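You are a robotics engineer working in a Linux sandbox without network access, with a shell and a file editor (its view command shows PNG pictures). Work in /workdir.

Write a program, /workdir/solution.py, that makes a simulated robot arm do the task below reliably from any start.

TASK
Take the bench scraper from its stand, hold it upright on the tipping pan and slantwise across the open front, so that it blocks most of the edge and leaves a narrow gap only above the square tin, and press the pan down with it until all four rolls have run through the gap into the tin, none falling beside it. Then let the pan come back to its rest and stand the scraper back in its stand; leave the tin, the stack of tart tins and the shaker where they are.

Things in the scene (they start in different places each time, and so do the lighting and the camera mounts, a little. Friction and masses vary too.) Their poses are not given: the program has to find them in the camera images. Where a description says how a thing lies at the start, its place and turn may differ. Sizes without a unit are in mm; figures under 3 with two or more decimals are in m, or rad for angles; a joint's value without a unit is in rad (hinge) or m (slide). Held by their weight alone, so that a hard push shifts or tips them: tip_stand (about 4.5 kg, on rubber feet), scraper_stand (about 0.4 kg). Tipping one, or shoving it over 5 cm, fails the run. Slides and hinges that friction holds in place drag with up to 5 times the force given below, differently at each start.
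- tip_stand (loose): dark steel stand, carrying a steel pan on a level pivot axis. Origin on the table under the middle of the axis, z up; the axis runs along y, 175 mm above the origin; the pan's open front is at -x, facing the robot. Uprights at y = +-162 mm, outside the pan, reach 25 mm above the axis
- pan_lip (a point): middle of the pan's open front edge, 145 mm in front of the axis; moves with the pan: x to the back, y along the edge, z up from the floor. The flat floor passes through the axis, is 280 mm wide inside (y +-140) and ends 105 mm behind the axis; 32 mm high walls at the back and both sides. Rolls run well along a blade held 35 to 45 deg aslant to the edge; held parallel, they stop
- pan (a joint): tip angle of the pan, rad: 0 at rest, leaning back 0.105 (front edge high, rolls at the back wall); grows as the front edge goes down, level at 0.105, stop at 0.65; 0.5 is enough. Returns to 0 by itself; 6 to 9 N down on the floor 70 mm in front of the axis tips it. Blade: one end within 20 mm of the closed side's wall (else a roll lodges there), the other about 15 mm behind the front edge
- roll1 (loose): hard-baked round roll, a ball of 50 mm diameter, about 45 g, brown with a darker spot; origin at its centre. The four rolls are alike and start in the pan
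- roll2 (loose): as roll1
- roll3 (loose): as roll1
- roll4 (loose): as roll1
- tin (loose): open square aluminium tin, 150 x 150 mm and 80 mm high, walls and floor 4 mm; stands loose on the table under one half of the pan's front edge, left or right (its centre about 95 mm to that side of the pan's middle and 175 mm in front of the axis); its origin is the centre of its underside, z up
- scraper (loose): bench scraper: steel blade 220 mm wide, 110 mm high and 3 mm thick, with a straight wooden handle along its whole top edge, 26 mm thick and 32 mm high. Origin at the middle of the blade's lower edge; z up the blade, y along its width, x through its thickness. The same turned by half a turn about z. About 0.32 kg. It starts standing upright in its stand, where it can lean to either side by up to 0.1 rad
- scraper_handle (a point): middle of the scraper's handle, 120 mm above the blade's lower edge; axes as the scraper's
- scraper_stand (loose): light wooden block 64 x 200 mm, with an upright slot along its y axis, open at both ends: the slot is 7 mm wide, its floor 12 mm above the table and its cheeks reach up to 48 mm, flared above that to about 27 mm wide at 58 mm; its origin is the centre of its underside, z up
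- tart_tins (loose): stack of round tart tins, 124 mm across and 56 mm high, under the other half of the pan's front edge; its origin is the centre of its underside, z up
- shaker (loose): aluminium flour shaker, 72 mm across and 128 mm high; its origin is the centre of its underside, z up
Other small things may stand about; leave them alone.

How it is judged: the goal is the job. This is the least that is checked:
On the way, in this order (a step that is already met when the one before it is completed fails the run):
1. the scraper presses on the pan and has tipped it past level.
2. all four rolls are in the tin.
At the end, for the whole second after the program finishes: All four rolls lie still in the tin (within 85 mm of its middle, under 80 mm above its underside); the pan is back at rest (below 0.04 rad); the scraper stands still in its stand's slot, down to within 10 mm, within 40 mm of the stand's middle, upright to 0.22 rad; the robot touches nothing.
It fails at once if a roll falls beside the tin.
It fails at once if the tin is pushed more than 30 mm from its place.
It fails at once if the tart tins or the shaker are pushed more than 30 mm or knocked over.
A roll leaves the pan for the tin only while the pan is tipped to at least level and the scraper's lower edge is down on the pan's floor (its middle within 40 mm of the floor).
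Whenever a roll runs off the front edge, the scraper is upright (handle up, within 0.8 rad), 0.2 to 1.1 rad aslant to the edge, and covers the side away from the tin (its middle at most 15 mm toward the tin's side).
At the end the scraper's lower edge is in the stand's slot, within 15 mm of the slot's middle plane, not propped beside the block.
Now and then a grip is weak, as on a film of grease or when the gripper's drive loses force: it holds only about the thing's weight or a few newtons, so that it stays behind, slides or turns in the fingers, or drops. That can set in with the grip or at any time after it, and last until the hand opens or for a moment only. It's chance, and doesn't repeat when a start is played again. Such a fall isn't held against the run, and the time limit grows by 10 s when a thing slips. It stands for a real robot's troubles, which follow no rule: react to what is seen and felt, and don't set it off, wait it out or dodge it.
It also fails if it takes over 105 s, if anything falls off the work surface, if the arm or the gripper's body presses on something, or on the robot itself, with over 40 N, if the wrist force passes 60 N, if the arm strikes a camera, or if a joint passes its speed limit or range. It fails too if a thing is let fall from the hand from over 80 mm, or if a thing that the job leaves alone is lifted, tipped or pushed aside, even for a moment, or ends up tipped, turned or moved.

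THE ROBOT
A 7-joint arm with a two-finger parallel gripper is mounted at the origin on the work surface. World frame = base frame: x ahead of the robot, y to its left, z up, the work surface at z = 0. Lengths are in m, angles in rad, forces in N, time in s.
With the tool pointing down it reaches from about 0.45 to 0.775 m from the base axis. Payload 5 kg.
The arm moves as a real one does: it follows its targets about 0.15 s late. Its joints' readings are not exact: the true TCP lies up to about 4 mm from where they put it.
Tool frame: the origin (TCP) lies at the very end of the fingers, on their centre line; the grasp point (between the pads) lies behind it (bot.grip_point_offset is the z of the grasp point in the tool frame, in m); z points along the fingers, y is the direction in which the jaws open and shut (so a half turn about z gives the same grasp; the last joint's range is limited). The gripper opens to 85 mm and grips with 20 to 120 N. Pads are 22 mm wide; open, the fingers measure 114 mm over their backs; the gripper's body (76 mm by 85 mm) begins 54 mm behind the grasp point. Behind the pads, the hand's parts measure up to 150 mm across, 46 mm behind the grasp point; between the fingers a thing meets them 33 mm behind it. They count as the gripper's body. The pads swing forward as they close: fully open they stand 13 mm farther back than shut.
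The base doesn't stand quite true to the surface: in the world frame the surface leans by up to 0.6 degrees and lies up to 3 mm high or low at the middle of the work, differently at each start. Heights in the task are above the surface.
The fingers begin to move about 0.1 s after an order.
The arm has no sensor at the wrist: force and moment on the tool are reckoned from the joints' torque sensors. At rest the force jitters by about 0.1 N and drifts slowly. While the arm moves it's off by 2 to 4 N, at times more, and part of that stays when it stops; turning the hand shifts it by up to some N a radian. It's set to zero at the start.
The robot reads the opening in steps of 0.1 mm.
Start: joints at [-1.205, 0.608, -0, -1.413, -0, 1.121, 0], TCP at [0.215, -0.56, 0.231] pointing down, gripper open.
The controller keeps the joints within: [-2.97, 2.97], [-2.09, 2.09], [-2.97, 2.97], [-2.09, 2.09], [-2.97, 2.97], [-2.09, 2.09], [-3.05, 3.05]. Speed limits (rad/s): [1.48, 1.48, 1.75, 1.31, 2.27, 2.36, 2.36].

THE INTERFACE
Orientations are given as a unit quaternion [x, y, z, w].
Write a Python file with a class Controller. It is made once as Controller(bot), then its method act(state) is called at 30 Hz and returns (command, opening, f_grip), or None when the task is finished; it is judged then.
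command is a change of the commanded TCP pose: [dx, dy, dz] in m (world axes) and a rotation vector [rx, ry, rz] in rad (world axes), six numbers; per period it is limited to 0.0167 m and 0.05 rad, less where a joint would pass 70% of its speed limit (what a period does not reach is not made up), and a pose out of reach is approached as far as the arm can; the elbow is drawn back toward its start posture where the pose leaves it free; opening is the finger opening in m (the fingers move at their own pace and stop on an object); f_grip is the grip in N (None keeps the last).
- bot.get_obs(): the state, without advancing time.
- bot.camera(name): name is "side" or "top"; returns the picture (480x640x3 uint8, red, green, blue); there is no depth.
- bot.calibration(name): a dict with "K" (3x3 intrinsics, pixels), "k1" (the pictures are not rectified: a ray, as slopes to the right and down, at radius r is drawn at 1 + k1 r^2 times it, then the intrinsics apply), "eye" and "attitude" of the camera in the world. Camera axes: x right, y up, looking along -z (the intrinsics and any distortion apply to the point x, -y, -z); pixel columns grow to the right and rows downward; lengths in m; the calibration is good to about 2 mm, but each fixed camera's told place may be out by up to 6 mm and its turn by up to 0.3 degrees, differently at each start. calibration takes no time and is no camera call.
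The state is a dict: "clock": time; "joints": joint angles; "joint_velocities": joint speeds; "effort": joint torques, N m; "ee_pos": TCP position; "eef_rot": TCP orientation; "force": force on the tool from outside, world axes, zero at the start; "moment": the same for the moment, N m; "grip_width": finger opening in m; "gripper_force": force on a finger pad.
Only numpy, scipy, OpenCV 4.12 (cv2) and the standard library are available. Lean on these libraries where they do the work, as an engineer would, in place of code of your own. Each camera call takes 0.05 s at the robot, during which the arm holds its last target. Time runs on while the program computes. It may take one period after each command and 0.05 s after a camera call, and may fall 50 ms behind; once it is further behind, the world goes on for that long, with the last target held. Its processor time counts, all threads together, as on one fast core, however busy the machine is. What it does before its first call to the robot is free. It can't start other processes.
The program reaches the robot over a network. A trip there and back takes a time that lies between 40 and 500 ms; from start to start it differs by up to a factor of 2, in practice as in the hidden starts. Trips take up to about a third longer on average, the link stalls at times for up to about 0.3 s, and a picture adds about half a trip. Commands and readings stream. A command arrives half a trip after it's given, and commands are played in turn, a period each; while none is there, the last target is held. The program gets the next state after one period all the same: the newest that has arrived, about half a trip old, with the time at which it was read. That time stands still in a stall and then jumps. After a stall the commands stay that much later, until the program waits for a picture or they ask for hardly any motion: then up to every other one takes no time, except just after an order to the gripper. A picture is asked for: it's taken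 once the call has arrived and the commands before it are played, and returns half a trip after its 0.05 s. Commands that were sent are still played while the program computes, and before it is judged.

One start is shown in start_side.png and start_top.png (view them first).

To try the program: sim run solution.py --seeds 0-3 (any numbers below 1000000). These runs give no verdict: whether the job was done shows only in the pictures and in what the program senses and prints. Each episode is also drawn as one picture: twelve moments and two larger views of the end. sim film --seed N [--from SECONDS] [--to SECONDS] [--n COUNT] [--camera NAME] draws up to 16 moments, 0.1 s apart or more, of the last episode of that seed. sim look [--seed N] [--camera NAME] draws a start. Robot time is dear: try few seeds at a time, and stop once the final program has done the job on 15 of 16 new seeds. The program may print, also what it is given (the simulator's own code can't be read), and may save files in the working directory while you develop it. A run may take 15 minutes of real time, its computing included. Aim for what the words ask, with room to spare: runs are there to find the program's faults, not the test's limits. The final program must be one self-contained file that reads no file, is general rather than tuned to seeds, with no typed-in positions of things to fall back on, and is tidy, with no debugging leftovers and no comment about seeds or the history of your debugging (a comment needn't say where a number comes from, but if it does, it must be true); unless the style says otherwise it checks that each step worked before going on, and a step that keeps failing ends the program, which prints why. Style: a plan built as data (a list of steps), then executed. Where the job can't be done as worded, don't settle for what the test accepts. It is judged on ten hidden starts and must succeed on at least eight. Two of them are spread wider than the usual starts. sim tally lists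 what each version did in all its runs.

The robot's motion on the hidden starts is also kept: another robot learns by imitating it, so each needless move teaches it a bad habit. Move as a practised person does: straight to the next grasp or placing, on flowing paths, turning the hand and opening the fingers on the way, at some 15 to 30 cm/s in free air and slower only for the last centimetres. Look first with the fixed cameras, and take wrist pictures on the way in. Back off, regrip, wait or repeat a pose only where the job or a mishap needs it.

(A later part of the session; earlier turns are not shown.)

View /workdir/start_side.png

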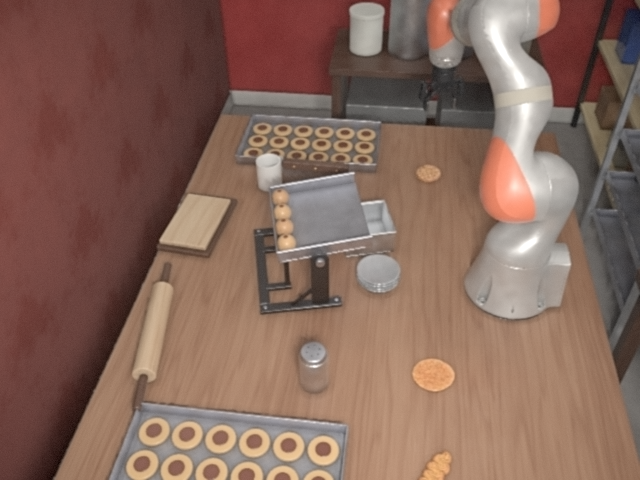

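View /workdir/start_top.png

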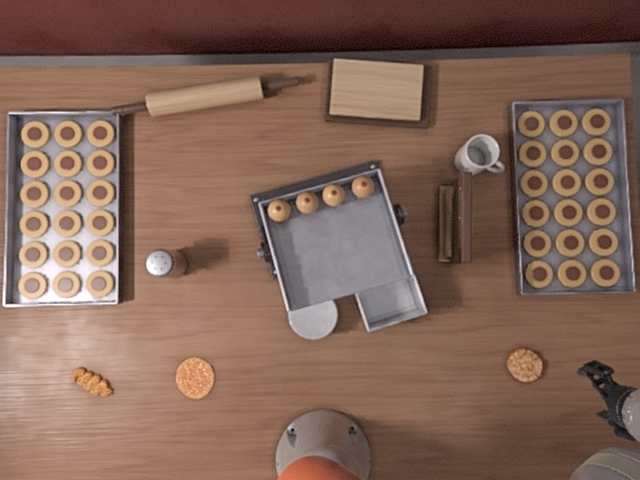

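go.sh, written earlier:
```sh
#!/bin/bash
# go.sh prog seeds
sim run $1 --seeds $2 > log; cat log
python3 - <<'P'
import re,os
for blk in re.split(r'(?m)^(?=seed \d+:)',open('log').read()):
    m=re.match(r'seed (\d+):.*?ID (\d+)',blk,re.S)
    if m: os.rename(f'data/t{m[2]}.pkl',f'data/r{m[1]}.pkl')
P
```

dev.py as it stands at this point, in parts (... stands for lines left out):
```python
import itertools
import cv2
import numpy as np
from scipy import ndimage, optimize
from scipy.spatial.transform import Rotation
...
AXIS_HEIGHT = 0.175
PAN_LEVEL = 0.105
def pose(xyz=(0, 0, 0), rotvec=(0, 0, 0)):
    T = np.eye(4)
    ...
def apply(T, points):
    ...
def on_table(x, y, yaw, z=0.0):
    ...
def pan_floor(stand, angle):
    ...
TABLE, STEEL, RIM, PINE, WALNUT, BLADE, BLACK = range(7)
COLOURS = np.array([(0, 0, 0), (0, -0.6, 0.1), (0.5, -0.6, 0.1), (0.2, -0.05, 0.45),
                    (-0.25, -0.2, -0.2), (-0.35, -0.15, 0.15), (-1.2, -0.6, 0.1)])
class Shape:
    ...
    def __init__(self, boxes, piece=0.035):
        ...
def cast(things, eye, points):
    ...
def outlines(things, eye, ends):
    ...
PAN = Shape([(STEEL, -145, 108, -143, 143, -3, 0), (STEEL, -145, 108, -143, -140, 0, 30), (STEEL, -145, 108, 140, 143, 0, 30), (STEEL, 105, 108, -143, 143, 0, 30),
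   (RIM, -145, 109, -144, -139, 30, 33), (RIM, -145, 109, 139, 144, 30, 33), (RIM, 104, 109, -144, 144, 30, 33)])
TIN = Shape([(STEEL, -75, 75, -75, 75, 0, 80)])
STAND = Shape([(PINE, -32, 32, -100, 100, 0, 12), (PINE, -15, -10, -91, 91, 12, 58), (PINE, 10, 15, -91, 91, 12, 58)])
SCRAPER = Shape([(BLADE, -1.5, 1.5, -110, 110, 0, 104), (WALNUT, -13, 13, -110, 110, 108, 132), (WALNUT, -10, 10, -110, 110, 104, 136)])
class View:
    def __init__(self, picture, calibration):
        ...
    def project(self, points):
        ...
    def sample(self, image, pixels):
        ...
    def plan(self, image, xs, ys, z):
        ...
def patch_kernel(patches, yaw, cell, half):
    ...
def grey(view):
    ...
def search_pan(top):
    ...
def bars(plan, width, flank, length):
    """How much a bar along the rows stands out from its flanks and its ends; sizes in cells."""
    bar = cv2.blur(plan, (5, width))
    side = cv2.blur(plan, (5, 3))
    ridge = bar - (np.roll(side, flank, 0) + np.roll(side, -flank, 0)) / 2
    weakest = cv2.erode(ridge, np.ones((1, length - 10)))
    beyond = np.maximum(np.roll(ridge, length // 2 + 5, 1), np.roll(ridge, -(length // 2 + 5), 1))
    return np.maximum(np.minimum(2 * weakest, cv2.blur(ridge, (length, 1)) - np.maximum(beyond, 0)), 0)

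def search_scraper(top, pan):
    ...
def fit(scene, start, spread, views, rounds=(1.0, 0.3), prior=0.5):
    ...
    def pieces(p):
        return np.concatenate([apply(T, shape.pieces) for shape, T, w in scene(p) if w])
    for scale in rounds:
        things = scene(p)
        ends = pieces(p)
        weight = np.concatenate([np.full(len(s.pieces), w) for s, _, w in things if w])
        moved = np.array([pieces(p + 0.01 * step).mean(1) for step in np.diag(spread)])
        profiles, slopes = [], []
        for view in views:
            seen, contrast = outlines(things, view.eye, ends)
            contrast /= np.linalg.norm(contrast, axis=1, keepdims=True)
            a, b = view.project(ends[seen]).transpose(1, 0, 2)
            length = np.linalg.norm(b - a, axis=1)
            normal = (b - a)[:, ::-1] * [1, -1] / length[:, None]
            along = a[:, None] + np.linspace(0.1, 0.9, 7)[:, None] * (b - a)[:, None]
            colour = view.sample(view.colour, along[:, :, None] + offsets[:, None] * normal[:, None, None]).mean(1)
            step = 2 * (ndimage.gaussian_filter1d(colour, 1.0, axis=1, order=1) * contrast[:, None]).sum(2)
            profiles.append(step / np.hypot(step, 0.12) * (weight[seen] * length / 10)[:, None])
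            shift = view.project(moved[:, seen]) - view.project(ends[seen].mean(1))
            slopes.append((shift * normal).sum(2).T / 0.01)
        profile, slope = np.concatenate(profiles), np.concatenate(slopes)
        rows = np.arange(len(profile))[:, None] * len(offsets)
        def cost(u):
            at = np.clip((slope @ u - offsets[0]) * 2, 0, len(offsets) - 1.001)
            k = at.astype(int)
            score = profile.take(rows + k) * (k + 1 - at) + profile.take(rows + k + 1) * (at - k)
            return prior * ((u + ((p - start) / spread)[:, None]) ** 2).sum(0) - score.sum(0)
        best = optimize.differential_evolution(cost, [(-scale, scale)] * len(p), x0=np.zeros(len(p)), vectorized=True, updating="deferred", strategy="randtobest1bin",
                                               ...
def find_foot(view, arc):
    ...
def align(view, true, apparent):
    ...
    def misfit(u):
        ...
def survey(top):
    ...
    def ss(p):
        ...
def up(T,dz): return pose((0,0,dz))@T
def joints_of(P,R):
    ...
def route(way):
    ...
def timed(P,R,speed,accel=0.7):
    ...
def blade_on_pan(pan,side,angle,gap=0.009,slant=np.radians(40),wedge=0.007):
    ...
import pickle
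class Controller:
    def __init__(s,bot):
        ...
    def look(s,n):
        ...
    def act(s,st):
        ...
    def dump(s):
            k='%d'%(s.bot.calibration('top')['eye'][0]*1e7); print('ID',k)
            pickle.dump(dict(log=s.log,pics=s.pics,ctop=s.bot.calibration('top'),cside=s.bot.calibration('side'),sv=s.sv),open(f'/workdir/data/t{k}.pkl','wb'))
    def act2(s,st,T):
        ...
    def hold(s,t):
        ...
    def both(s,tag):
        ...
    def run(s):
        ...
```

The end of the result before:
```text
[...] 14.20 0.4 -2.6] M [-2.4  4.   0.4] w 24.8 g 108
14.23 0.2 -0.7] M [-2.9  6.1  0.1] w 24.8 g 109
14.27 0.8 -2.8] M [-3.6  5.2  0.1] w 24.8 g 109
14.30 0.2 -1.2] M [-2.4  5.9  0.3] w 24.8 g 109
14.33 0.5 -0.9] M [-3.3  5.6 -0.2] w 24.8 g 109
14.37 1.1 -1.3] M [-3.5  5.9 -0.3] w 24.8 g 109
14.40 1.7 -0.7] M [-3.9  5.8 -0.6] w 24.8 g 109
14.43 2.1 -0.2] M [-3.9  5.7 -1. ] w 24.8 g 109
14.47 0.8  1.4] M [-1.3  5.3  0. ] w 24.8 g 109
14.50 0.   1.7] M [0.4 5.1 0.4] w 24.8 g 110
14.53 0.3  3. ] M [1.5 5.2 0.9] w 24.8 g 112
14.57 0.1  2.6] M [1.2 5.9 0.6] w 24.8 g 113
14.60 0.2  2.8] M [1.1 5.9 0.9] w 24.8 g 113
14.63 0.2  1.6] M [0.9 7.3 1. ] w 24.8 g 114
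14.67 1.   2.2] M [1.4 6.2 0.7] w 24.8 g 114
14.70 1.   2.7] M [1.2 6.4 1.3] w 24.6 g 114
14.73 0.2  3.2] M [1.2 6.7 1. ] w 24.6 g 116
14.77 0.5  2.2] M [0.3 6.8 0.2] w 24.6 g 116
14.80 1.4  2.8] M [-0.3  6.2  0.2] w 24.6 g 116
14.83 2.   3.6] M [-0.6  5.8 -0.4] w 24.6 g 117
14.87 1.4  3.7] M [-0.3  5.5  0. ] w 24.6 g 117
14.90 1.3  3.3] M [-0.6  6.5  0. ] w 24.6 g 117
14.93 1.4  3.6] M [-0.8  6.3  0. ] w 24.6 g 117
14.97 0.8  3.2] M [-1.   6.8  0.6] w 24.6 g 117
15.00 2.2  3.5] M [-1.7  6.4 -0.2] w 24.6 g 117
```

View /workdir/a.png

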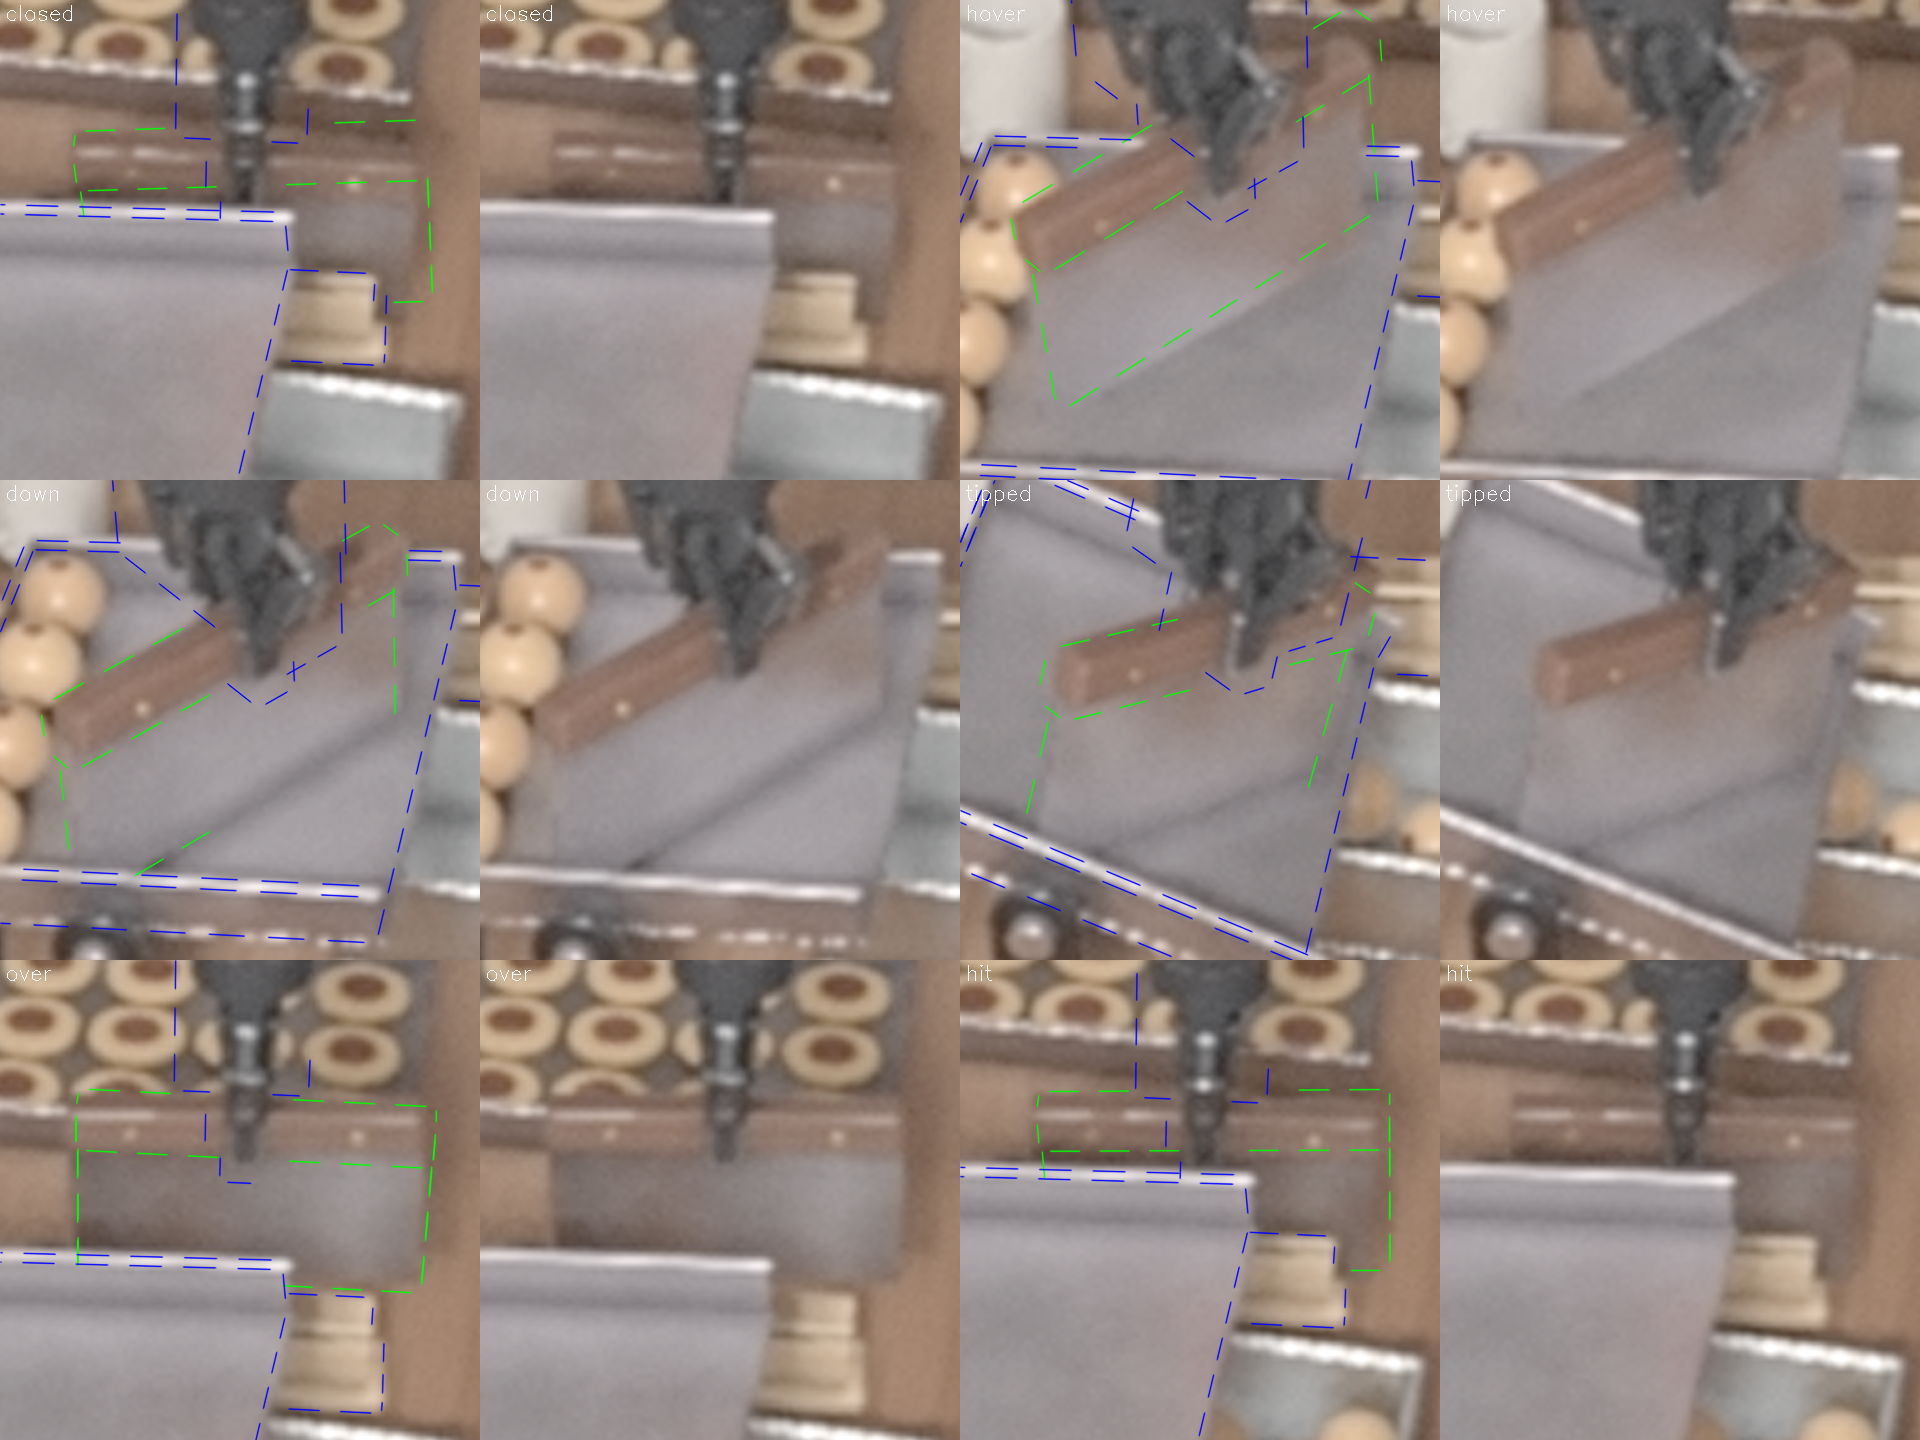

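```bash
cd /workdir; cat > solution.py <<'E'
"""Tip the rolls from the pan into the square tin, steering them with the bench scraper.

The top camera finds pan, tin and scraper. The job is the list PLAN at the end of this file:
each step checks its own result, and a mishap names the step from which to go on.
Poses are 4x4 matrices in the world frame; lengths are in m unless marked mm.
"""
import itertools
from collections import Counter, namedtuple

import cv2
import numpy as np
from scipy import ndimage, optimize
from scipy.spatial.transform import Rotation, Slerp

cv2.setNumThreads(1)

PERIOD = 1 / 30

# The things
AXIS_HEIGHT = 0.175
PAN_LEVEL = 0.105
PAN_HALF_WIDTH = 0.140
PAN_TOP = 0.225
BLADE_WIDTH = 0.220
HANDLE_HEIGHT = 0.120
SLOT_FLOOR = 0.012
SLOT_MOUTH = 0.046          # above the slot's floor
ROLL_RADIUS = 0.025
FOOT_RADIUS = 0.121         # of the robot's base

# The grip
TCP_HEIGHT = 0.094          # above the blade's lower edge
OPEN = 0.062
HELD_WIDTHS = (0.019, 0.032)
FIRM, LIGHT = 110.0, 20.0

# The pour
SLANT = np.radians(40)
NEAR_END = 0.128            # in front of the pan's axis
WALL_GAP = 0.009
ENTRY_GAP = 0.017
FAR_END_LIFT = 0.002        # the floor cannot give way at the axis, so the near end leads
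HOVER = 0.050
POUR_TIMES = (0.0, 0.5, 2.8, 3.8)
POUR_ANGLES = (0.0, PAN_LEVEL, 0.30, 0.46)
STEEP = 0.56

# Moving
FREE_SPEED = 0.30
CARRY_HEIGHT = PAN_TOP + 0.038
FORCE_LIMIT = 30.0
MAX_TRIES = 3


# ---------------------------------------------------------------- geometry

def pose(xyz=(0, 0, 0), rotvec=(0, 0, 0)):
    T = np.eye(4)
    T[:3, :3] = cv2.Rodrigues(np.asarray(rotvec, float))[0]
    T[:3, 3] = xyz
    return T


def apply(T, points):
    return np.asarray(points) @ T[:3, :3].T + T[:3, 3]


def on_table(x, y, yaw):
    return pose((x, y, 0), (0, 0, yaw))


def raised(T, height):
    return pose((0, 0, height)) @ T


def at_height(T, z):
    return np.r_[T[:2, 3], z]


def turn_between(a, b):
    return Rotation.from_matrix(b[:3, :3] @ a[:3, :3].T).as_rotvec()


def facing_like(T, other):
    """T or T turned half round its z axis, whichever is nearer to the other pose."""
    return T if T[:3, 0] @ other[:3, 0] >= 0 else T @ pose(rotvec=(0, 0, np.pi))


def pan_floor(pan, angle):
    """The frame of the pan's floor, on the pivot axis, at a tip angle."""
    return pan @ pose((0, 0, AXIS_HEIGHT), (0, PAN_LEVEL - angle, 0))


def blade_on_pan(pan, tin_side, angle, gap=WALL_GAP, slant=SLANT):
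    """The scraper in a vertical plane, its edge aslant on the floor of the tipped pan."""
    far = np.array([BLADE_WIDTH * np.sin(slant) - NEAR_END, -tin_side * (PAN_HALF_WIDTH - gap), FAR_END_LIFT])
    near = np.array([-NEAR_END, far[1] + tin_side * BLADE_WIDTH * np.cos(slant), 0])
    far, near = apply(pan_floor(pan, angle), [far, near])
    along = (far - near) / np.linalg.norm(far - near)
    across = np.cross(along, (0, 0, 1))
    across /= np.linalg.norm(across)
    T = pose((far + near) / 2)
    T[:3, :3] = np.c_[across, along, np.cross(across, along)]
    return T


# The tool's pose in the scraper's frame: pointing down, jaws across the handle.
GRIP = pose((0, 0, TCP_HEIGHT), np.pi * np.sqrt([0.5, 0.5, 0]))


# ---------------------------------------------------------------- models for the cameras

# How each material differs from the table in the channels of View.colour.
TABLE, STEEL, RIM, PINE, WALNUT, BLADE, BLACK = range(7)
COLOURS = np.array([(0, 0, 0), (0, -0.6, 0.1), (0.5, -0.6, 0.1), (0.2, -0.05, 0.45),
                    (-0.25, -0.2, -0.2), (-0.35, -0.15, 0.15), (-1.2, -0.6, 0.1)])


class Shape:
    """Boxes (material, x0, x1, y0, y1, z0, z1 in mm), with their edges cut into short pieces."""

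    def __init__(self, *boxes):
        self.materials = np.array([box[0] for box in boxes])
        self.boxes = np.array([box[1:] for box in boxes], float).reshape(-1, 3, 2) / 1000
        pieces = []
        for box, axis in itertools.product(self.boxes, range(3)):
            length = box[axis, 1] - box[axis, 0]
            if length < 0.010:
                continue
            cuts = np.linspace(*box[axis], int(np.ceil(length / 0.035)) + 1)
            for corner in itertools.product(*np.delete(box, axis, 0)):
                line = [np.insert(corner, axis, cut) for cut in cuts]
                pieces += zip(line[:-1], line[1:])
        self.pieces = np.array(pieces)


PAN = Shape((STEEL, -145, 108, -143, 143, -3, 0), (STEEL, 105, 108, -143, 143, 0, 30),
            (STEEL, -145, 108, -143, -140, 0, 30), (STEEL, -145, 108, 140, 143, 0, 30),
            (RIM, -145, 109, -144, -139, 30, 33), (RIM, -145, 109, 139, 144, 30, 33),
            (RIM, 104, 109, -144, 144, 30, 33))
TIN = Shape((STEEL, -75, 75, -75, 75, 0, 80))
STAND = Shape((PINE, -32, 32, -100, 100, 0, 12),
              (PINE, -15, -10, -91, 91, 12, 58), (PINE, 10, 15, -91, 91, 12, 58))
SCRAPER = Shape((BLADE, -1.5, 1.5, -110, 110, 0, 104),
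                (WALNUT, -13, 13, -110, 110, 108, 132), (WALNUT, -10, 10, -110, 110, 104, 136))

# A shape at a pose. One that is not fitted only hides others or stands behind them.
Thing = namedtuple("Thing", "shape pose fitted", defaults=[True])


def cast(things, eye, points):
    """For rays from the eye through the points: the material met first, and how far (1 at the point)."""
    depths = [np.full((len(points), 1), 9.0)]
    for thing in things:
        inverse, boxes = np.linalg.inv(thing.pose), thing.shape.boxes
        start = apply(inverse, eye)
        ray = apply(inverse, points)[:, None] - start + 1e-12
        a, b = (boxes[..., 0] - start) / ray, (boxes[..., 1] - start) / ray
        near, far = np.minimum(a, b).max(2), np.maximum(a, b).min(2)
        depths.append(np.where(near < far, near, np.inf))
    depths = np.hstack(depths)
    materials = np.concatenate([[TABLE]] + [thing.shape.materials for thing in things])
    return materials[depths.argmin(1)], depths.min(1)


def outlines(things, eye, pieces):
    """Which edge pieces show a change of material, and the direction of the colour change across them."""
    middle = pieces.mean(1)
    across = np.cross(pieces[:, 1] - pieces[:, 0], middle - eye)
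    across *= 3e-4 / np.linalg.norm(across, axis=1, keepdims=True)
    (a, depth_a), (b, depth_b) = cast(things, eye, middle + across), cast(things, eye, middle - across)
    seen = (a != b) & (np.minimum(depth_a, depth_b) > 0.997)
    change = (COLOURS[a] - COLOURS[b])[seen]
    return seen, change / np.linalg.norm(change, axis=1, keepdims=True)


# ---------------------------------------------------------------- seeing

class Camera:
    def __init__(self, calibration):
        self.K, self.k1 = np.array(calibration["K"]), calibration["k1"]
        self.eye = np.array(calibration["eye"], float)
        self.axes = Rotation.from_quat(calibration["attitude"]).as_matrix() * [1, -1, -1]

    def project(self, points):
        local = (points - self.eye) @ self.axes
        slopes = local[..., :2] / local[..., 2:]
        slopes = slopes * (1 + self.k1 * (slopes ** 2).sum(-1, keepdims=True))
        return slopes * self.K.diagonal()[:2] + self.K[:2, 2]

    def align(self, true, apparent):
        """Move the camera as little as it takes for points to be seen where they truly are."""
        pixels = self.project(np.array(apparent))
        eye, axes = self.eye, self.axes

        def misfit(u):
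            self.eye, self.axes = eye + 0.0035 * u[:3], pose(rotvec=0.003 * u[3:])[:3, :3] @ axes
            return np.r_[(self.project(np.array(true)) - pixels).ravel() / 0.4, u]

        misfit(optimize.least_squares(misfit, np.zeros(6)).x)


class View:
    """A picture as log colour channels, of which warm and yellow hardly change with shade."""

    def __init__(self, picture, camera):
        self.camera = camera
        r, g, b = cv2.split(np.log(cv2.GaussianBlur(picture.astype(np.float32), (0, 0), 0.7) + 6))
        self.light, self.warm, self.yellow = (r + g + b) / 3, r - b, 2 * g - r - b
        self.colour = cv2.merge([self.light, 1.5 * self.warm, 3 * self.yellow])
        self.metal = np.clip((0.32 - self.warm) / 0.2, 0, 1)

    @staticmethod
    def sample(image, pixels):
        flat = pixels.reshape(len(pixels), -1, 2).astype(np.float32)
        values = cv2.remap(image, flat, None, cv2.INTER_LINEAR, borderMode=cv2.BORDER_REPLICATE)
        return values.reshape(pixels.shape[:-1] + image.shape[2:])

    def plan(self, image, xs, ys, z, frame=np.eye(4)):
        """The image as it falls on a grid at height z in a frame."""
        grid = np.stack(np.broadcast_arrays(xs[:, None], ys[None], z), -1)
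        return self.sample(image, self.camera.project(apply(frame, grid)))


# quality is the share of the edges nearby that the model meets; strength is their weighted length.
Fit = namedtuple("Fit", "values quality strength")


def fit(view, scene, start, spread):
    """The parameters, within about start +- spread, that lay the outlines of scene(parameters) on the picture."""
    start, spread = np.array(start, float), np.array(spread, float)
    offsets = np.arange(-14, 14.1, 0.5)
    camera, values = view.camera, start

    def pieces_at(values):
        return np.concatenate([apply(t.pose, t.shape.pieces) for t in scene(values) if t.fitted])

    for reach in (1.0, 0.3):
        pieces = pieces_at(values)
        seen, change = outlines(scene(values), camera.eye, pieces)
        if not seen.any():
            return Fit(start, 0.0, 0.0)
        a, b = camera.project(pieces[seen]).transpose(1, 0, 2)
        length = np.linalg.norm(b - a, axis=1, keepdims=True)
        normal = (b - a)[:, ::-1] * [1, -1] / length
        along = a[:, None] + np.linspace(0.1, 0.9, 7)[:, None] * (b - a)[:, None]
        colour = view.sample(view.colour, along[:, :, None] + offsets[:, None] * normal[:, None, None]).mean(1)
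        step = 2 * (ndimage.gaussian_filter1d(colour, 1.0, axis=1, order=1) * change[:, None]).sum(2)
        profile = step / np.hypot(step, 0.12) * length / 10
        nudged = np.array([pieces_at(values + 0.01 * d)[seen].mean(1) for d in np.diag(spread)])
        slope = ((camera.project(nudged) - camera.project(pieces[seen].mean(1))) * normal).sum(2).T / 0.01
        rows = np.arange(len(profile))[:, None] * len(offsets)
        from_start = ((values - start) / spread)[:, None]

        def cost(u):
            index, part = np.divmod(np.clip(2 * (slope @ u - offsets[0]), 0, len(offsets) - 1.001), 1)
            index = rows + index.astype(int)
            score = profile.take(index) * (1 - part) + profile.take(index + 1) * part
            return 0.5 * ((u + from_start) ** 2).sum(0) - score.sum(0)

        best = optimize.differential_evolution(
            cost, [(-reach, reach)] * len(start), x0=np.zeros(len(start)), strategy="randtobest1bin",
            popsize=20, maxiter=35, tol=1e-4, polish=False, vectorized=True, updating="deferred", seed=0)
        values = values + best.x * spread
    return Fit(values, -best.fun / abs(profile).max(1).sum(), -best.fun)


def find_foot(view, first, last):
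    """Where the middle of the robot's foot appears, from its rim between two bearings in degrees."""
    bearings = np.radians(np.linspace(first, last, 60))
    outward = np.c_[np.cos(bearings), np.sin(bearings), np.zeros(60)]
    radii = FOOT_RADIUS + np.arange(-0.03, 0.03, 0.0005)
    warm = view.sample(view.warm, view.camera.project(outward[:, None] * radii[:, None]))
    rim = radii[ndimage.gaussian_filter1d(warm, 3, axis=1, order=1).argmax(1)]
    shift = optimize.least_squares(lambda xy: rim - FOOT_RADIUS - outward[:, :2] @ xy, [0, 0],
                                   loss="cauchy", f_scale=0.001).x
    return np.r_[shift, 0]


def find_pan(top):
    """Fit (x, y, yaw) of the pan at rest: a metal floor with the rolls at its back, table around it."""
    cell = 0.006
    xs, ys = np.arange(0.1, 1.1, cell), np.arange(-0.6, 0.6, cell)
    metal = top.plan(top.metal, xs, ys, AXIS_HEIGHT + 0.015)
    patches = [(1, -140, 45, -135, 135), (0.4, -140, 100, 120, 140), (0.4, -140, 100, -140, -120),
               (-0.6, 62, 98, -115, 115), (-0.5, 120, 145, -140, 140),
               (-0.5, -110, 100, 150, 175), (-0.5, -110, 100, -175, -150)]     # weight, x and y in mm
    u, v = np.mgrid[-38:39, -38:39] * cell * 1000
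    best = (-np.inf,)
    for yaw in np.radians(np.arange(-80, 81, 4)):
        x, y = u * np.cos(yaw) + v * np.sin(yaw), v * np.cos(yaw) - u * np.sin(yaw)
        kernel = np.zeros(u.shape, np.float32)
        for weight, x0, x1, y0, y1 in patches:
            inside = (x >= x0) & (x <= x1) & (y >= y0) & (y <= y1)
            kernel += weight * inside / inside.sum()
        score = cv2.filter2D(metal, -1, kernel, borderType=cv2.BORDER_CONSTANT)
        i, j = np.unravel_index(score.argmax(), score.shape)
        best = max(best, (score[i, j], xs[i], ys[j], yaw))
    return fit(top, lambda p: [Thing(PAN, pan_floor(on_table(*p), 0))], best[1:], (0.015, 0.015, 0.06))


def find_tin(top, pan):
    """Fit (x, y, yaw) of the tin in the pan stand's frame; it shows more metal than the round tins."""
    xs, ys = np.arange(-0.245, -0.18, 0.005), np.arange(0.02, 0.17, 0.005)
    side = max((1, -1), key=lambda side: top.plan(top.metal, xs, side * ys, 0.07, pan).mean())
    return fit(top, lambda p: [Thing(TIN, pan @ on_table(*p)), Thing(PAN, pan_floor(pan, 0), False)],
               (-0.175, side * 0.095, 0), (0.025, 0.025, 0.15))


def bars(plan, width, flank, length):
    """How much a bar along the rows stands out from its flanks and its ends; sizes in cells."""
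    beside = cv2.blur(plan, (5, 3))
    ridge = cv2.blur(plan, (5, width)) - (np.roll(beside, flank, 0) + np.roll(beside, -flank, 0)) / 2
    weakest = cv2.erode(ridge, np.ones((1, length - 10)))
    beyond = np.maximum(np.roll(ridge, length // 2 + 5, 1), np.roll(ridge, -(length // 2 + 5), 1))
    return np.maximum(np.minimum(2 * weakest, cv2.blur(ridge, (length, 1)) - np.maximum(beyond, 0)), 0)


def fit_standing_scraper(top, pan, x, y, yaw):
    """Fit (x, y, yaw) of the stand, and the scraper's shift along the slot and its lean."""
    def scene(p):
        stand = on_table(*p[:3])
        return [Thing(STAND, stand), Thing(SCRAPER, stand @ pose((0, p[3], SLOT_FLOOR), (0, p[4], 0))),
                Thing(PAN, pan_floor(pan, 0), False)]

    return fit(top, scene, (x, y, yaw, 0, 0), (0.02, 0.02, 0.07, 0.02, 0.11))


def find_standing_scraper(top, pan):
    """Search the arm's reach for a pale bar with a dark one above it, and fit the likeliest places."""
    cell = 0.005
    xs, ys = np.arange(-0.2, 1.1, cell), np.arange(-0.65, 0.65, cell)
    yellow = np.clip(top.yellow - np.median(top.yellow), -0.15, 0.15)
    stand = top.plan(yellow, xs, ys, 0.035)
    handle = top.plan(-yellow - 0.1 * top.light, xs, ys, 0.145)
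    radius = np.hypot(xs[:, None], ys)
    possible = ((radius > 0.35) & (radius < 0.82) & (xs[:, None] > 0.1)
                & (cv2.blur(top.plan(top.metal, xs, ys, 0.035), (11, 11)) < 0.2)
                & (np.hypot(xs[:, None] - pan[0, 3], ys - pan[1, 3]) > 0.18))
    size, degrees, scores = stand.shape[::-1], np.arange(0.0, 180, 4), []
    for angle in degrees:
        turn = cv2.getRotationMatrix2D((size[0] / 2, size[1] / 2), -angle, 1)
        low = bars(cv2.warpAffine(stand, turn, size), 5, 8, 41)
        high = bars(cv2.warpAffine(handle, turn, size), 5, 6, 45)
        both = np.sqrt(low * cv2.dilate(high, np.ones((7, 5))))
        scores.append(cv2.warpAffine(both, turn, size, flags=cv2.WARP_INVERSE_MAP | cv2.INTER_NEAREST))
    scores = np.array(scores)
    best, fits = scores.max(0) * possible, []
    for _ in range(3):
        i, j = np.unravel_index(best.argmax(), best.shape)
        best[max(i - 20, 0):i + 20, max(j - 20, 0):j + 20] = 0
        yaw, xy = np.radians(degrees[scores[:, i, j].argmax()]), np.array([xs[i], ys[j]])
        across = np.array([np.cos(yaw), np.sin(yaw)])
        xy += 0.012 * across * np.sign(across @ (xy - top.camera.eye[:2]))      # only the near half shows
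        fits.append(fit_standing_scraper(top, pan, *xy, yaw))
    return max(fits, key=lambda f: f.strength)


def count_rolls(view, floor):
    """How many rolls show on the pan's floor."""
    crust = ((view.warm > 0.45) & (view.yellow > -0.03)).astype(np.float32)
    plan = view.plan(crust, np.arange(-0.150, 0.101, 0.002), np.arange(-0.134, 0.135, 0.002), ROLL_RADIUS, floor)
    disc = cv2.getStructuringElement(cv2.MORPH_ELLIPSE, (21, 21)).astype(np.float32)
    cover = cv2.filter2D(plan, -1, disc / disc.sum(), borderType=cv2.BORDER_CONSTANT)
    return ndimage.label(cover > 0.7)[1]


# ---------------------------------------------------------------- paths

def arm_angles(points, pointing):
    """Base, shoulder and elbow angles of the arm, taken as working in a vertical plane."""
    upper, lower = 0.42, 0.40
    wrist = points - 0.30 * pointing - (0, 0, 0.36)
    elbow = np.arccos(np.clip(((wrist ** 2).sum(1) - upper ** 2 - lower ** 2) / (2 * upper * lower), -1, 1))
    shoulder = (np.arctan2(np.hypot(wrist[:, 0], wrist[:, 1]), wrist[:, 2])
                - np.arctan2(lower * np.sin(elbow), upper + lower * np.cos(elbow)))
    return np.c_[np.arctan2(wrist[:, 1], wrist[:, 0]), shoulder, elbow]


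def timed(points, turns, speeds):
    """One pose a period along a dense path, from rest to rest, within the speeds of path and joints."""
    acceleration = 0.7
    travel = np.linalg.norm(np.diff(points, axis=0), axis=1)
    turning = (turns[1:] * turns[:-1].inv()).magnitude()
    joints = abs(np.diff(arm_angles(points, turns.as_matrix()[:, :, 2]), axis=0))
    least_time = np.max([travel / speeds[1:], turning / 1.2, (joints / (0.85, 0.85, 0.75)).max(1),
                         (turning + joints[:, 0]) / 1.5], 0) + 1e-9
    step = np.hypot(travel, 0.15 * turning) + 1e-9
    limit = step / least_time
    limit = np.r_[0, np.minimum(limit[1:], limit[:-1]), 0] ** 2
    gain = 2 * acceleration * np.r_[0, np.cumsum(step)]
    speed = np.sqrt(np.maximum(np.minimum(np.minimum.accumulate(limit - gain) + gain,
                                          np.minimum.accumulate((limit + gain)[::-1])[::-1] - gain), 0))
    times = np.r_[0, np.cumsum(2 * step / (speed[1:] + speed[:-1]))]
    ticks = np.linspace(0, times[-1], int(np.ceil(times[-1] / PERIOD)) + 1)[1:]
    poses = np.tile(np.eye(4), (len(ticks), 1, 1))
    poses[:, :3, 3] = np.transpose([np.interp(ticks, times, c) for c in points.T])
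    poses[:, :3, :3] = Slerp(times, turns)(ticks).as_matrix()
    return poses


def glide(start, goal, via=(), unturned=(0, 0), leave=(0, FREE_SPEED), arrive=(0, FREE_SPEED)):
    """A flowing path that swings round the base and rounds off its corners, given as (point, radius).

    The hand turns on the way, but not over the first and last lengths in unturned.
    leave and arrive are (length, speed) of a slow beginning and end.
    """
    corners = np.array([start[:3, 3]] + [point for point, _ in via] + [goal[:3, 3]])
    marks = np.r_[0, np.cumsum(np.linalg.norm(np.diff(corners, axis=0), axis=1) + 1e-6)]
    length = marks[-1]
    s = np.linspace(0, length, max(int(length / 0.001), 30))
    polar = np.c_[np.hypot(corners[:, 0], corners[:, 1]), np.arctan2(corners[:, 1], corners[:, 0]), corners[:, 2]]
    heading = np.diff(polar, axis=0) / np.diff(marks)[:, None]
    path = np.transpose([np.interp(s, marks, c) for c in polar.T])
    for k, (_, radius) in enumerate(via, 1):
        radius = min(radius, marks[k], length - marks[k])
        path += (np.maximum(radius - abs(s - marks[k]), 0) ** 2 / (4 * radius))[:, None] * (heading[k] - heading[k - 1])
    points = np.c_[path[:, 0] * np.cos(path[:, 1]), path[:, 0] * np.sin(path[:, 1]), path[:, 2]]
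    first, last = np.array(unturned) * min(1, 0.8 * length / (sum(unturned) + 1e-9))
    share = np.clip((s - first) / (length - first - last), 0, 1)
    turns = (Rotation.from_rotvec((share ** 2 * (3 - 2 * share))[:, None] * turn_between(start, goal))
             * Rotation.from_matrix(start[:3, :3]))
    speeds = np.where(s >= length - arrive[0], arrive[1], np.where(s <= leave[0], leave[1], FREE_SPEED))
    return timed(points, turns, speeds)


def eased(first, last, seconds):
    share = np.linspace(0, 1, int(seconds / PERIOD) + 1)[1:]
    return first + (last - first) * share ** 2 * (3 - 2 * share)


# ---------------------------------------------------------------- the job

class Mishap(Exception):
    """A step went wrong; resume names the step to go on from, None if there is no remedy."""

    def __init__(self, reason, resume=None):
        super().__init__(reason)
        self.resume = resume


class Controller:
    """Runs PLAN. Its steps are generators that yield the tool's target pose once a period."""

    def __init__(self, bot):
        self.bot = bot
        self.cameras = {name: Camera(bot.calibration(name)) for name in ("top", "side")}
        self.state = bot.get_obs()
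        self.target = self.tool()
        self.opening, self.grip_force = self.state["grip_width"], FIRM
        self.pan = self.tin_side = self.stand = self.scraper = None
        self.grip = GRIP
        self.tip = 0.0
        self.job = self.execute(PLAN)

    def act(self, state):
        self.state = state
        target = next(self.job, None)
        if target is None:
            return None
        command = np.r_[target[:3, 3] - self.target[:3, 3], turn_between(self.target, target)]
        self.target = target
        return command, self.opening, self.grip_force

    def execute(self, plan):
        names, failures, index = [step.name for step in plan], Counter(), 0
        while index < len(plan):
            step = plan[index]
            try:
                yield from step.action(self)
                index += 1
            except Mishap as mishap:
                failures[step.name] += 1
                if mishap.resume is None or failures[step.name] >= MAX_TRIES:
                    print(f"Gave up at '{step.name}': {mishap}")
                    return
                print(f"At '{step.name}': {mishap}; going on from '{mishap.resume}'")
                index = names.index(mishap.resume)
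        print("Done: the pan is empty and at rest, the scraper is in its stand")

    # Sensing and moving

    def tool(self):
        return pose(self.state["ee_pos"], Rotation.from_quat(self.state["eef_rot"]).as_rotvec())

    def look(self, name):
        return View(self.bot.camera(name), self.cameras[name])

    def holding(self):
        return HELD_WIDTHS[0] < self.state["grip_width"] < HELD_WIDTHS[1]

    def wait(self, seconds, until=lambda: False):
        for _ in range(round(seconds / PERIOD)):
            if until():
                return True
            yield self.target
        return False

    def follow(self, path, carrying=False):
        for target in path:
            if carrying and not self.holding():
                raise Mishap("the scraper slipped out of the hand")
            yield target

    def hand_on_pan(self, angle, **how):
        blade = blade_on_pan(self.pan, self.tin_side, angle, **how)
        return facing_like(blade, self.scraper) @ self.grip

    # The steps

    def survey(self):
        top = self.look("top")
        side = self.look("side")
        top.camera.align([np.zeros(3)], [find_foot(top, -90, 90)])
        side.camera.align([np.zeros(3)], [find_foot(side, 0, 130)])
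        pan = find_pan(top)
        self.pan = on_table(*pan.values)
        tin, scraper = find_tin(top, self.pan), find_standing_scraper(top, self.pan)
        for name, found in (("pan", pan), ("tin", tin), ("scraper", scraper)):
            if found.quality < 0.45:
                raise Mishap(f"the {name} was not found", "survey")
        self.tin_side = np.sign(tin.values[1])
        self.stand = on_table(*scraper.values[:3])
        self.scraper = self.stand @ pose((0, scraper.values[3], SLOT_FLOOR))
        if (self.scraper @ GRIP)[:2, 0] @ self.scraper[:2, 3] < 0:     # keeps the last joint near its middle
            self.scraper = self.scraper @ pose(rotvec=(0, 0, np.pi))
        yield from ()

    def grasp(self):
        self.grip, self.opening, self.grip_force = GRIP, OPEN, FIRM
        start, goal = self.target, self.scraper @ GRIP
        bearings = [np.arctan2(T[1, 3], T[0, 3]) for T in (start, self.pan, goal)]
        via = [(at_height(goal, 0.235), 0.08)]
        if (bearings[0] < bearings[1]) != (bearings[2] < bearings[1]):
            on_the_way = pose(rotvec=(0, 0, 0.3 * (bearings[2] - bearings[0]))) @ start
            via = [(at_height(on_the_way, PAN_TOP + 0.06), 0.15), (at_height(goal, PAN_TOP + 0.06), 0.12)]
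        yield from self.follow(glide(start, goal, via, unturned=(0, 0.10), arrive=(0.025, 0.12)))
        self.opening = 0.0
        yield from self.wait(2.0, lambda: self.state["gripper_force"] > 0.6 * FIRM)
        if not self.holding():
            raise Mishap("the handle is not between the fingers")

    def carry(self):
        goal = raised(self.hand_on_pan(0, gap=ENTRY_GAP), HOVER)
        z = CARRY_HEIGHT + TCP_HEIGHT
        via = [(at_height(self.target, z), 0.10), (at_height(goal, z), 0.035)]
        yield from self.follow(glide(self.target, goal, via, unturned=(0.22, 0.01), leave=(0.03, 0.14)), True)
        yield from self.wait(0.15)
        self.look("side")

    def lower(self):
        inside = raised(self.hand_on_pan(0, gap=ENTRY_GAP), 0.020)
        yield from self.follow(glide(self.target, self.hand_on_pan(0), [(inside[:3, 3], 0.01)], arrive=(0.02, 0.06)), True)

    def pour(self):
        angles = np.interp(np.arange(0, POUR_TIMES[-1], PERIOD), POUR_TIMES, POUR_ANGLES)
        yield from self.follow((self.hand_on_pan(a) for a in angles), True)
        yield from self.wait(0.2)
        for name in ("side", "top"):
            print(name, count_rolls(self.look(name), pan_floor(self.pan, POUR_ANGLES[-1])))

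    def let_rise(self):
        yield from self.follow((self.hand_on_pan(a) for a in eased(POUR_ANGLES[-1], 0, 1.2)), True)

    def put_back(self):
        goal = raised(self.scraper @ self.grip, 0.001)
        z = CARRY_HEIGHT + TCP_HEIGHT
        via = [(at_height(self.target, z), 0.04), (at_height(goal, z), 0.10)]
        for target in self.follow(glide(self.target, goal, via, unturned=(0.05, 0.22), arrive=(SLOT_MOUTH + 0.004, 0.05)), True):
            if np.linalg.norm(target[:3, 3] - goal[:3, 3]) < 0.12:
                self.grip_force = LIGHT
            yield target
        yield from self.wait(0.2)

    def release(self):
        self.opening = OPEN
        yield from self.wait(1.5, lambda: self.state["grip_width"] > 0.035)
        yield from self.follow(glide(self.target, raised(self.target, 0.10)))
        top = self.look("top")
        self.look("side")
        print(count_rolls(top, pan_floor(self.pan, 0)))


Step = namedtuple("Step", "name action")
PLAN = [
    Step("survey", Controller.survey),
    Step("grasp", Controller.grasp),
    Step("carry", Controller.carry),
    Step("lower", Controller.lower),
    Step("pour", Controller.pour),
    Step("let rise", Controller.let_rise),
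    Step("put back", Controller.put_back),
    Step("release", Controller.release),
]
E
cat > tail.py <<'E'

import pickle
_C=Controller
class _Bot:
    def __init__(s,bot,c): s.b,s.c=bot,c
    def __getattr__(s,n): return getattr(s.b,n)
    def camera(s,n):
        im=s.b.camera(n); pickle.dump(('pic',s.c.tag,n,im,s.b.get_obs(),s.c.target,{k:getattr(s.c,k,None) for k in('pan','tin_side','stand','scraper','grip','tip')}),s.c.f); s.c.f.flush(); return im
class Controller(_C):
    def __init__(s,bot):
        k='%d'%(bot.calibration('top')['eye'][0]*1e7); print('ID',k); s.f=open(f'/workdir/data/t{k}.pkl','wb'); s.tag=''
        pickle.dump(('cal',bot.calibration('top'),bot.calibration('side')),s.f)
        super().__init__(_Bot(bot,s))
    def execute(s,plan):
        def wrap(st):
            def a(c):
                s.tag=st.name; return st.action(c)
            return st._replace(action=a)
        return super().execute([wrap(p) for p in plan])
    def act(s,st):
        r=super().act(st); pickle.dump(('log',s.tag,st,s.target,s.opening),s.f); s.f.flush(); return r
E
cat > ld.py <<'E'
import pickle
def load(seed):
    d=dict(log=[],pics=[]); f=open(f'data/r{seed}.pkl','rb')
    while 1:
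        try: x=pickle.load(f)
        except EOFError: return d
        if x[0]=='cal': d['ctop'],d['cside']=x[1:]
        else: d['log' if x[0]=='log' else 'pics'].append(x[1:])
E
sed -i "s/^d=pickle.*/from ld import load; d=load(sys.argv[1])/" plot.py
cat solution.py tail.py > dev.py; ./go.sh dev.py 2-5
```

```text
seed 2: ran (23.0 s, 0.3 s of it while the program computed)
  peaks (forces smoothed over 0.04 s; joint_speed as a share of its limit): {'wrist_N': 57.79, 'joint_speed': 0.35}
  printed:
    ID 4441100
    side 0
    top 0
    0
    Done: the pan is empty and at rest, the scraper is in its stand
seed 3: ran (20.43 s, 0.3 s of it while the program computed)
  peaks (forces smoothed over 0.04 s; joint_speed as a share of its limit): {'wrist_N': 11.19, 'joint_speed': 0.31}
  printed:
    ID 4476283
    side 0
    top 0
    0
    Done: the pan is empty and at rest, the scraper is in its stand
seed 4: stopped at 6.55 s: the arm or the gripper's body pressed on something with over 40 N (gripper body on scraper_c1) (6.55 s, 0.47 s of it while the program computed)
  peaks (forces smoothed over 0.04 s; joint_speed as a share of its limit): {'wrist_N': 12.5, 'joint_speed': 0.33}
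  printed:
    ID 4452715
seed 5: ran (20.68 s, 0.42 s of it while the program computed)
  peaks (forces smoothed over 0.04 s; joint_speed as a share of its limit): {'wrist_N': 41.13, 'joint_speed': 0.35}
  printed:
    ID 4471300
    side 0
    top 0
    0
    Done: the pan is empty and at rest, the scraper is in its stand
seed 2 drawn, picture: /workdir/pics/film_26_2.png
seed 3 drawn, picture: /workdir/pics/film_26_3.png
seed 4 drawn, picture: /workdir/pics/film_26_4.png
seed 5 drawn, picture: /workdir/pics/film_26_5.png
4 run
```

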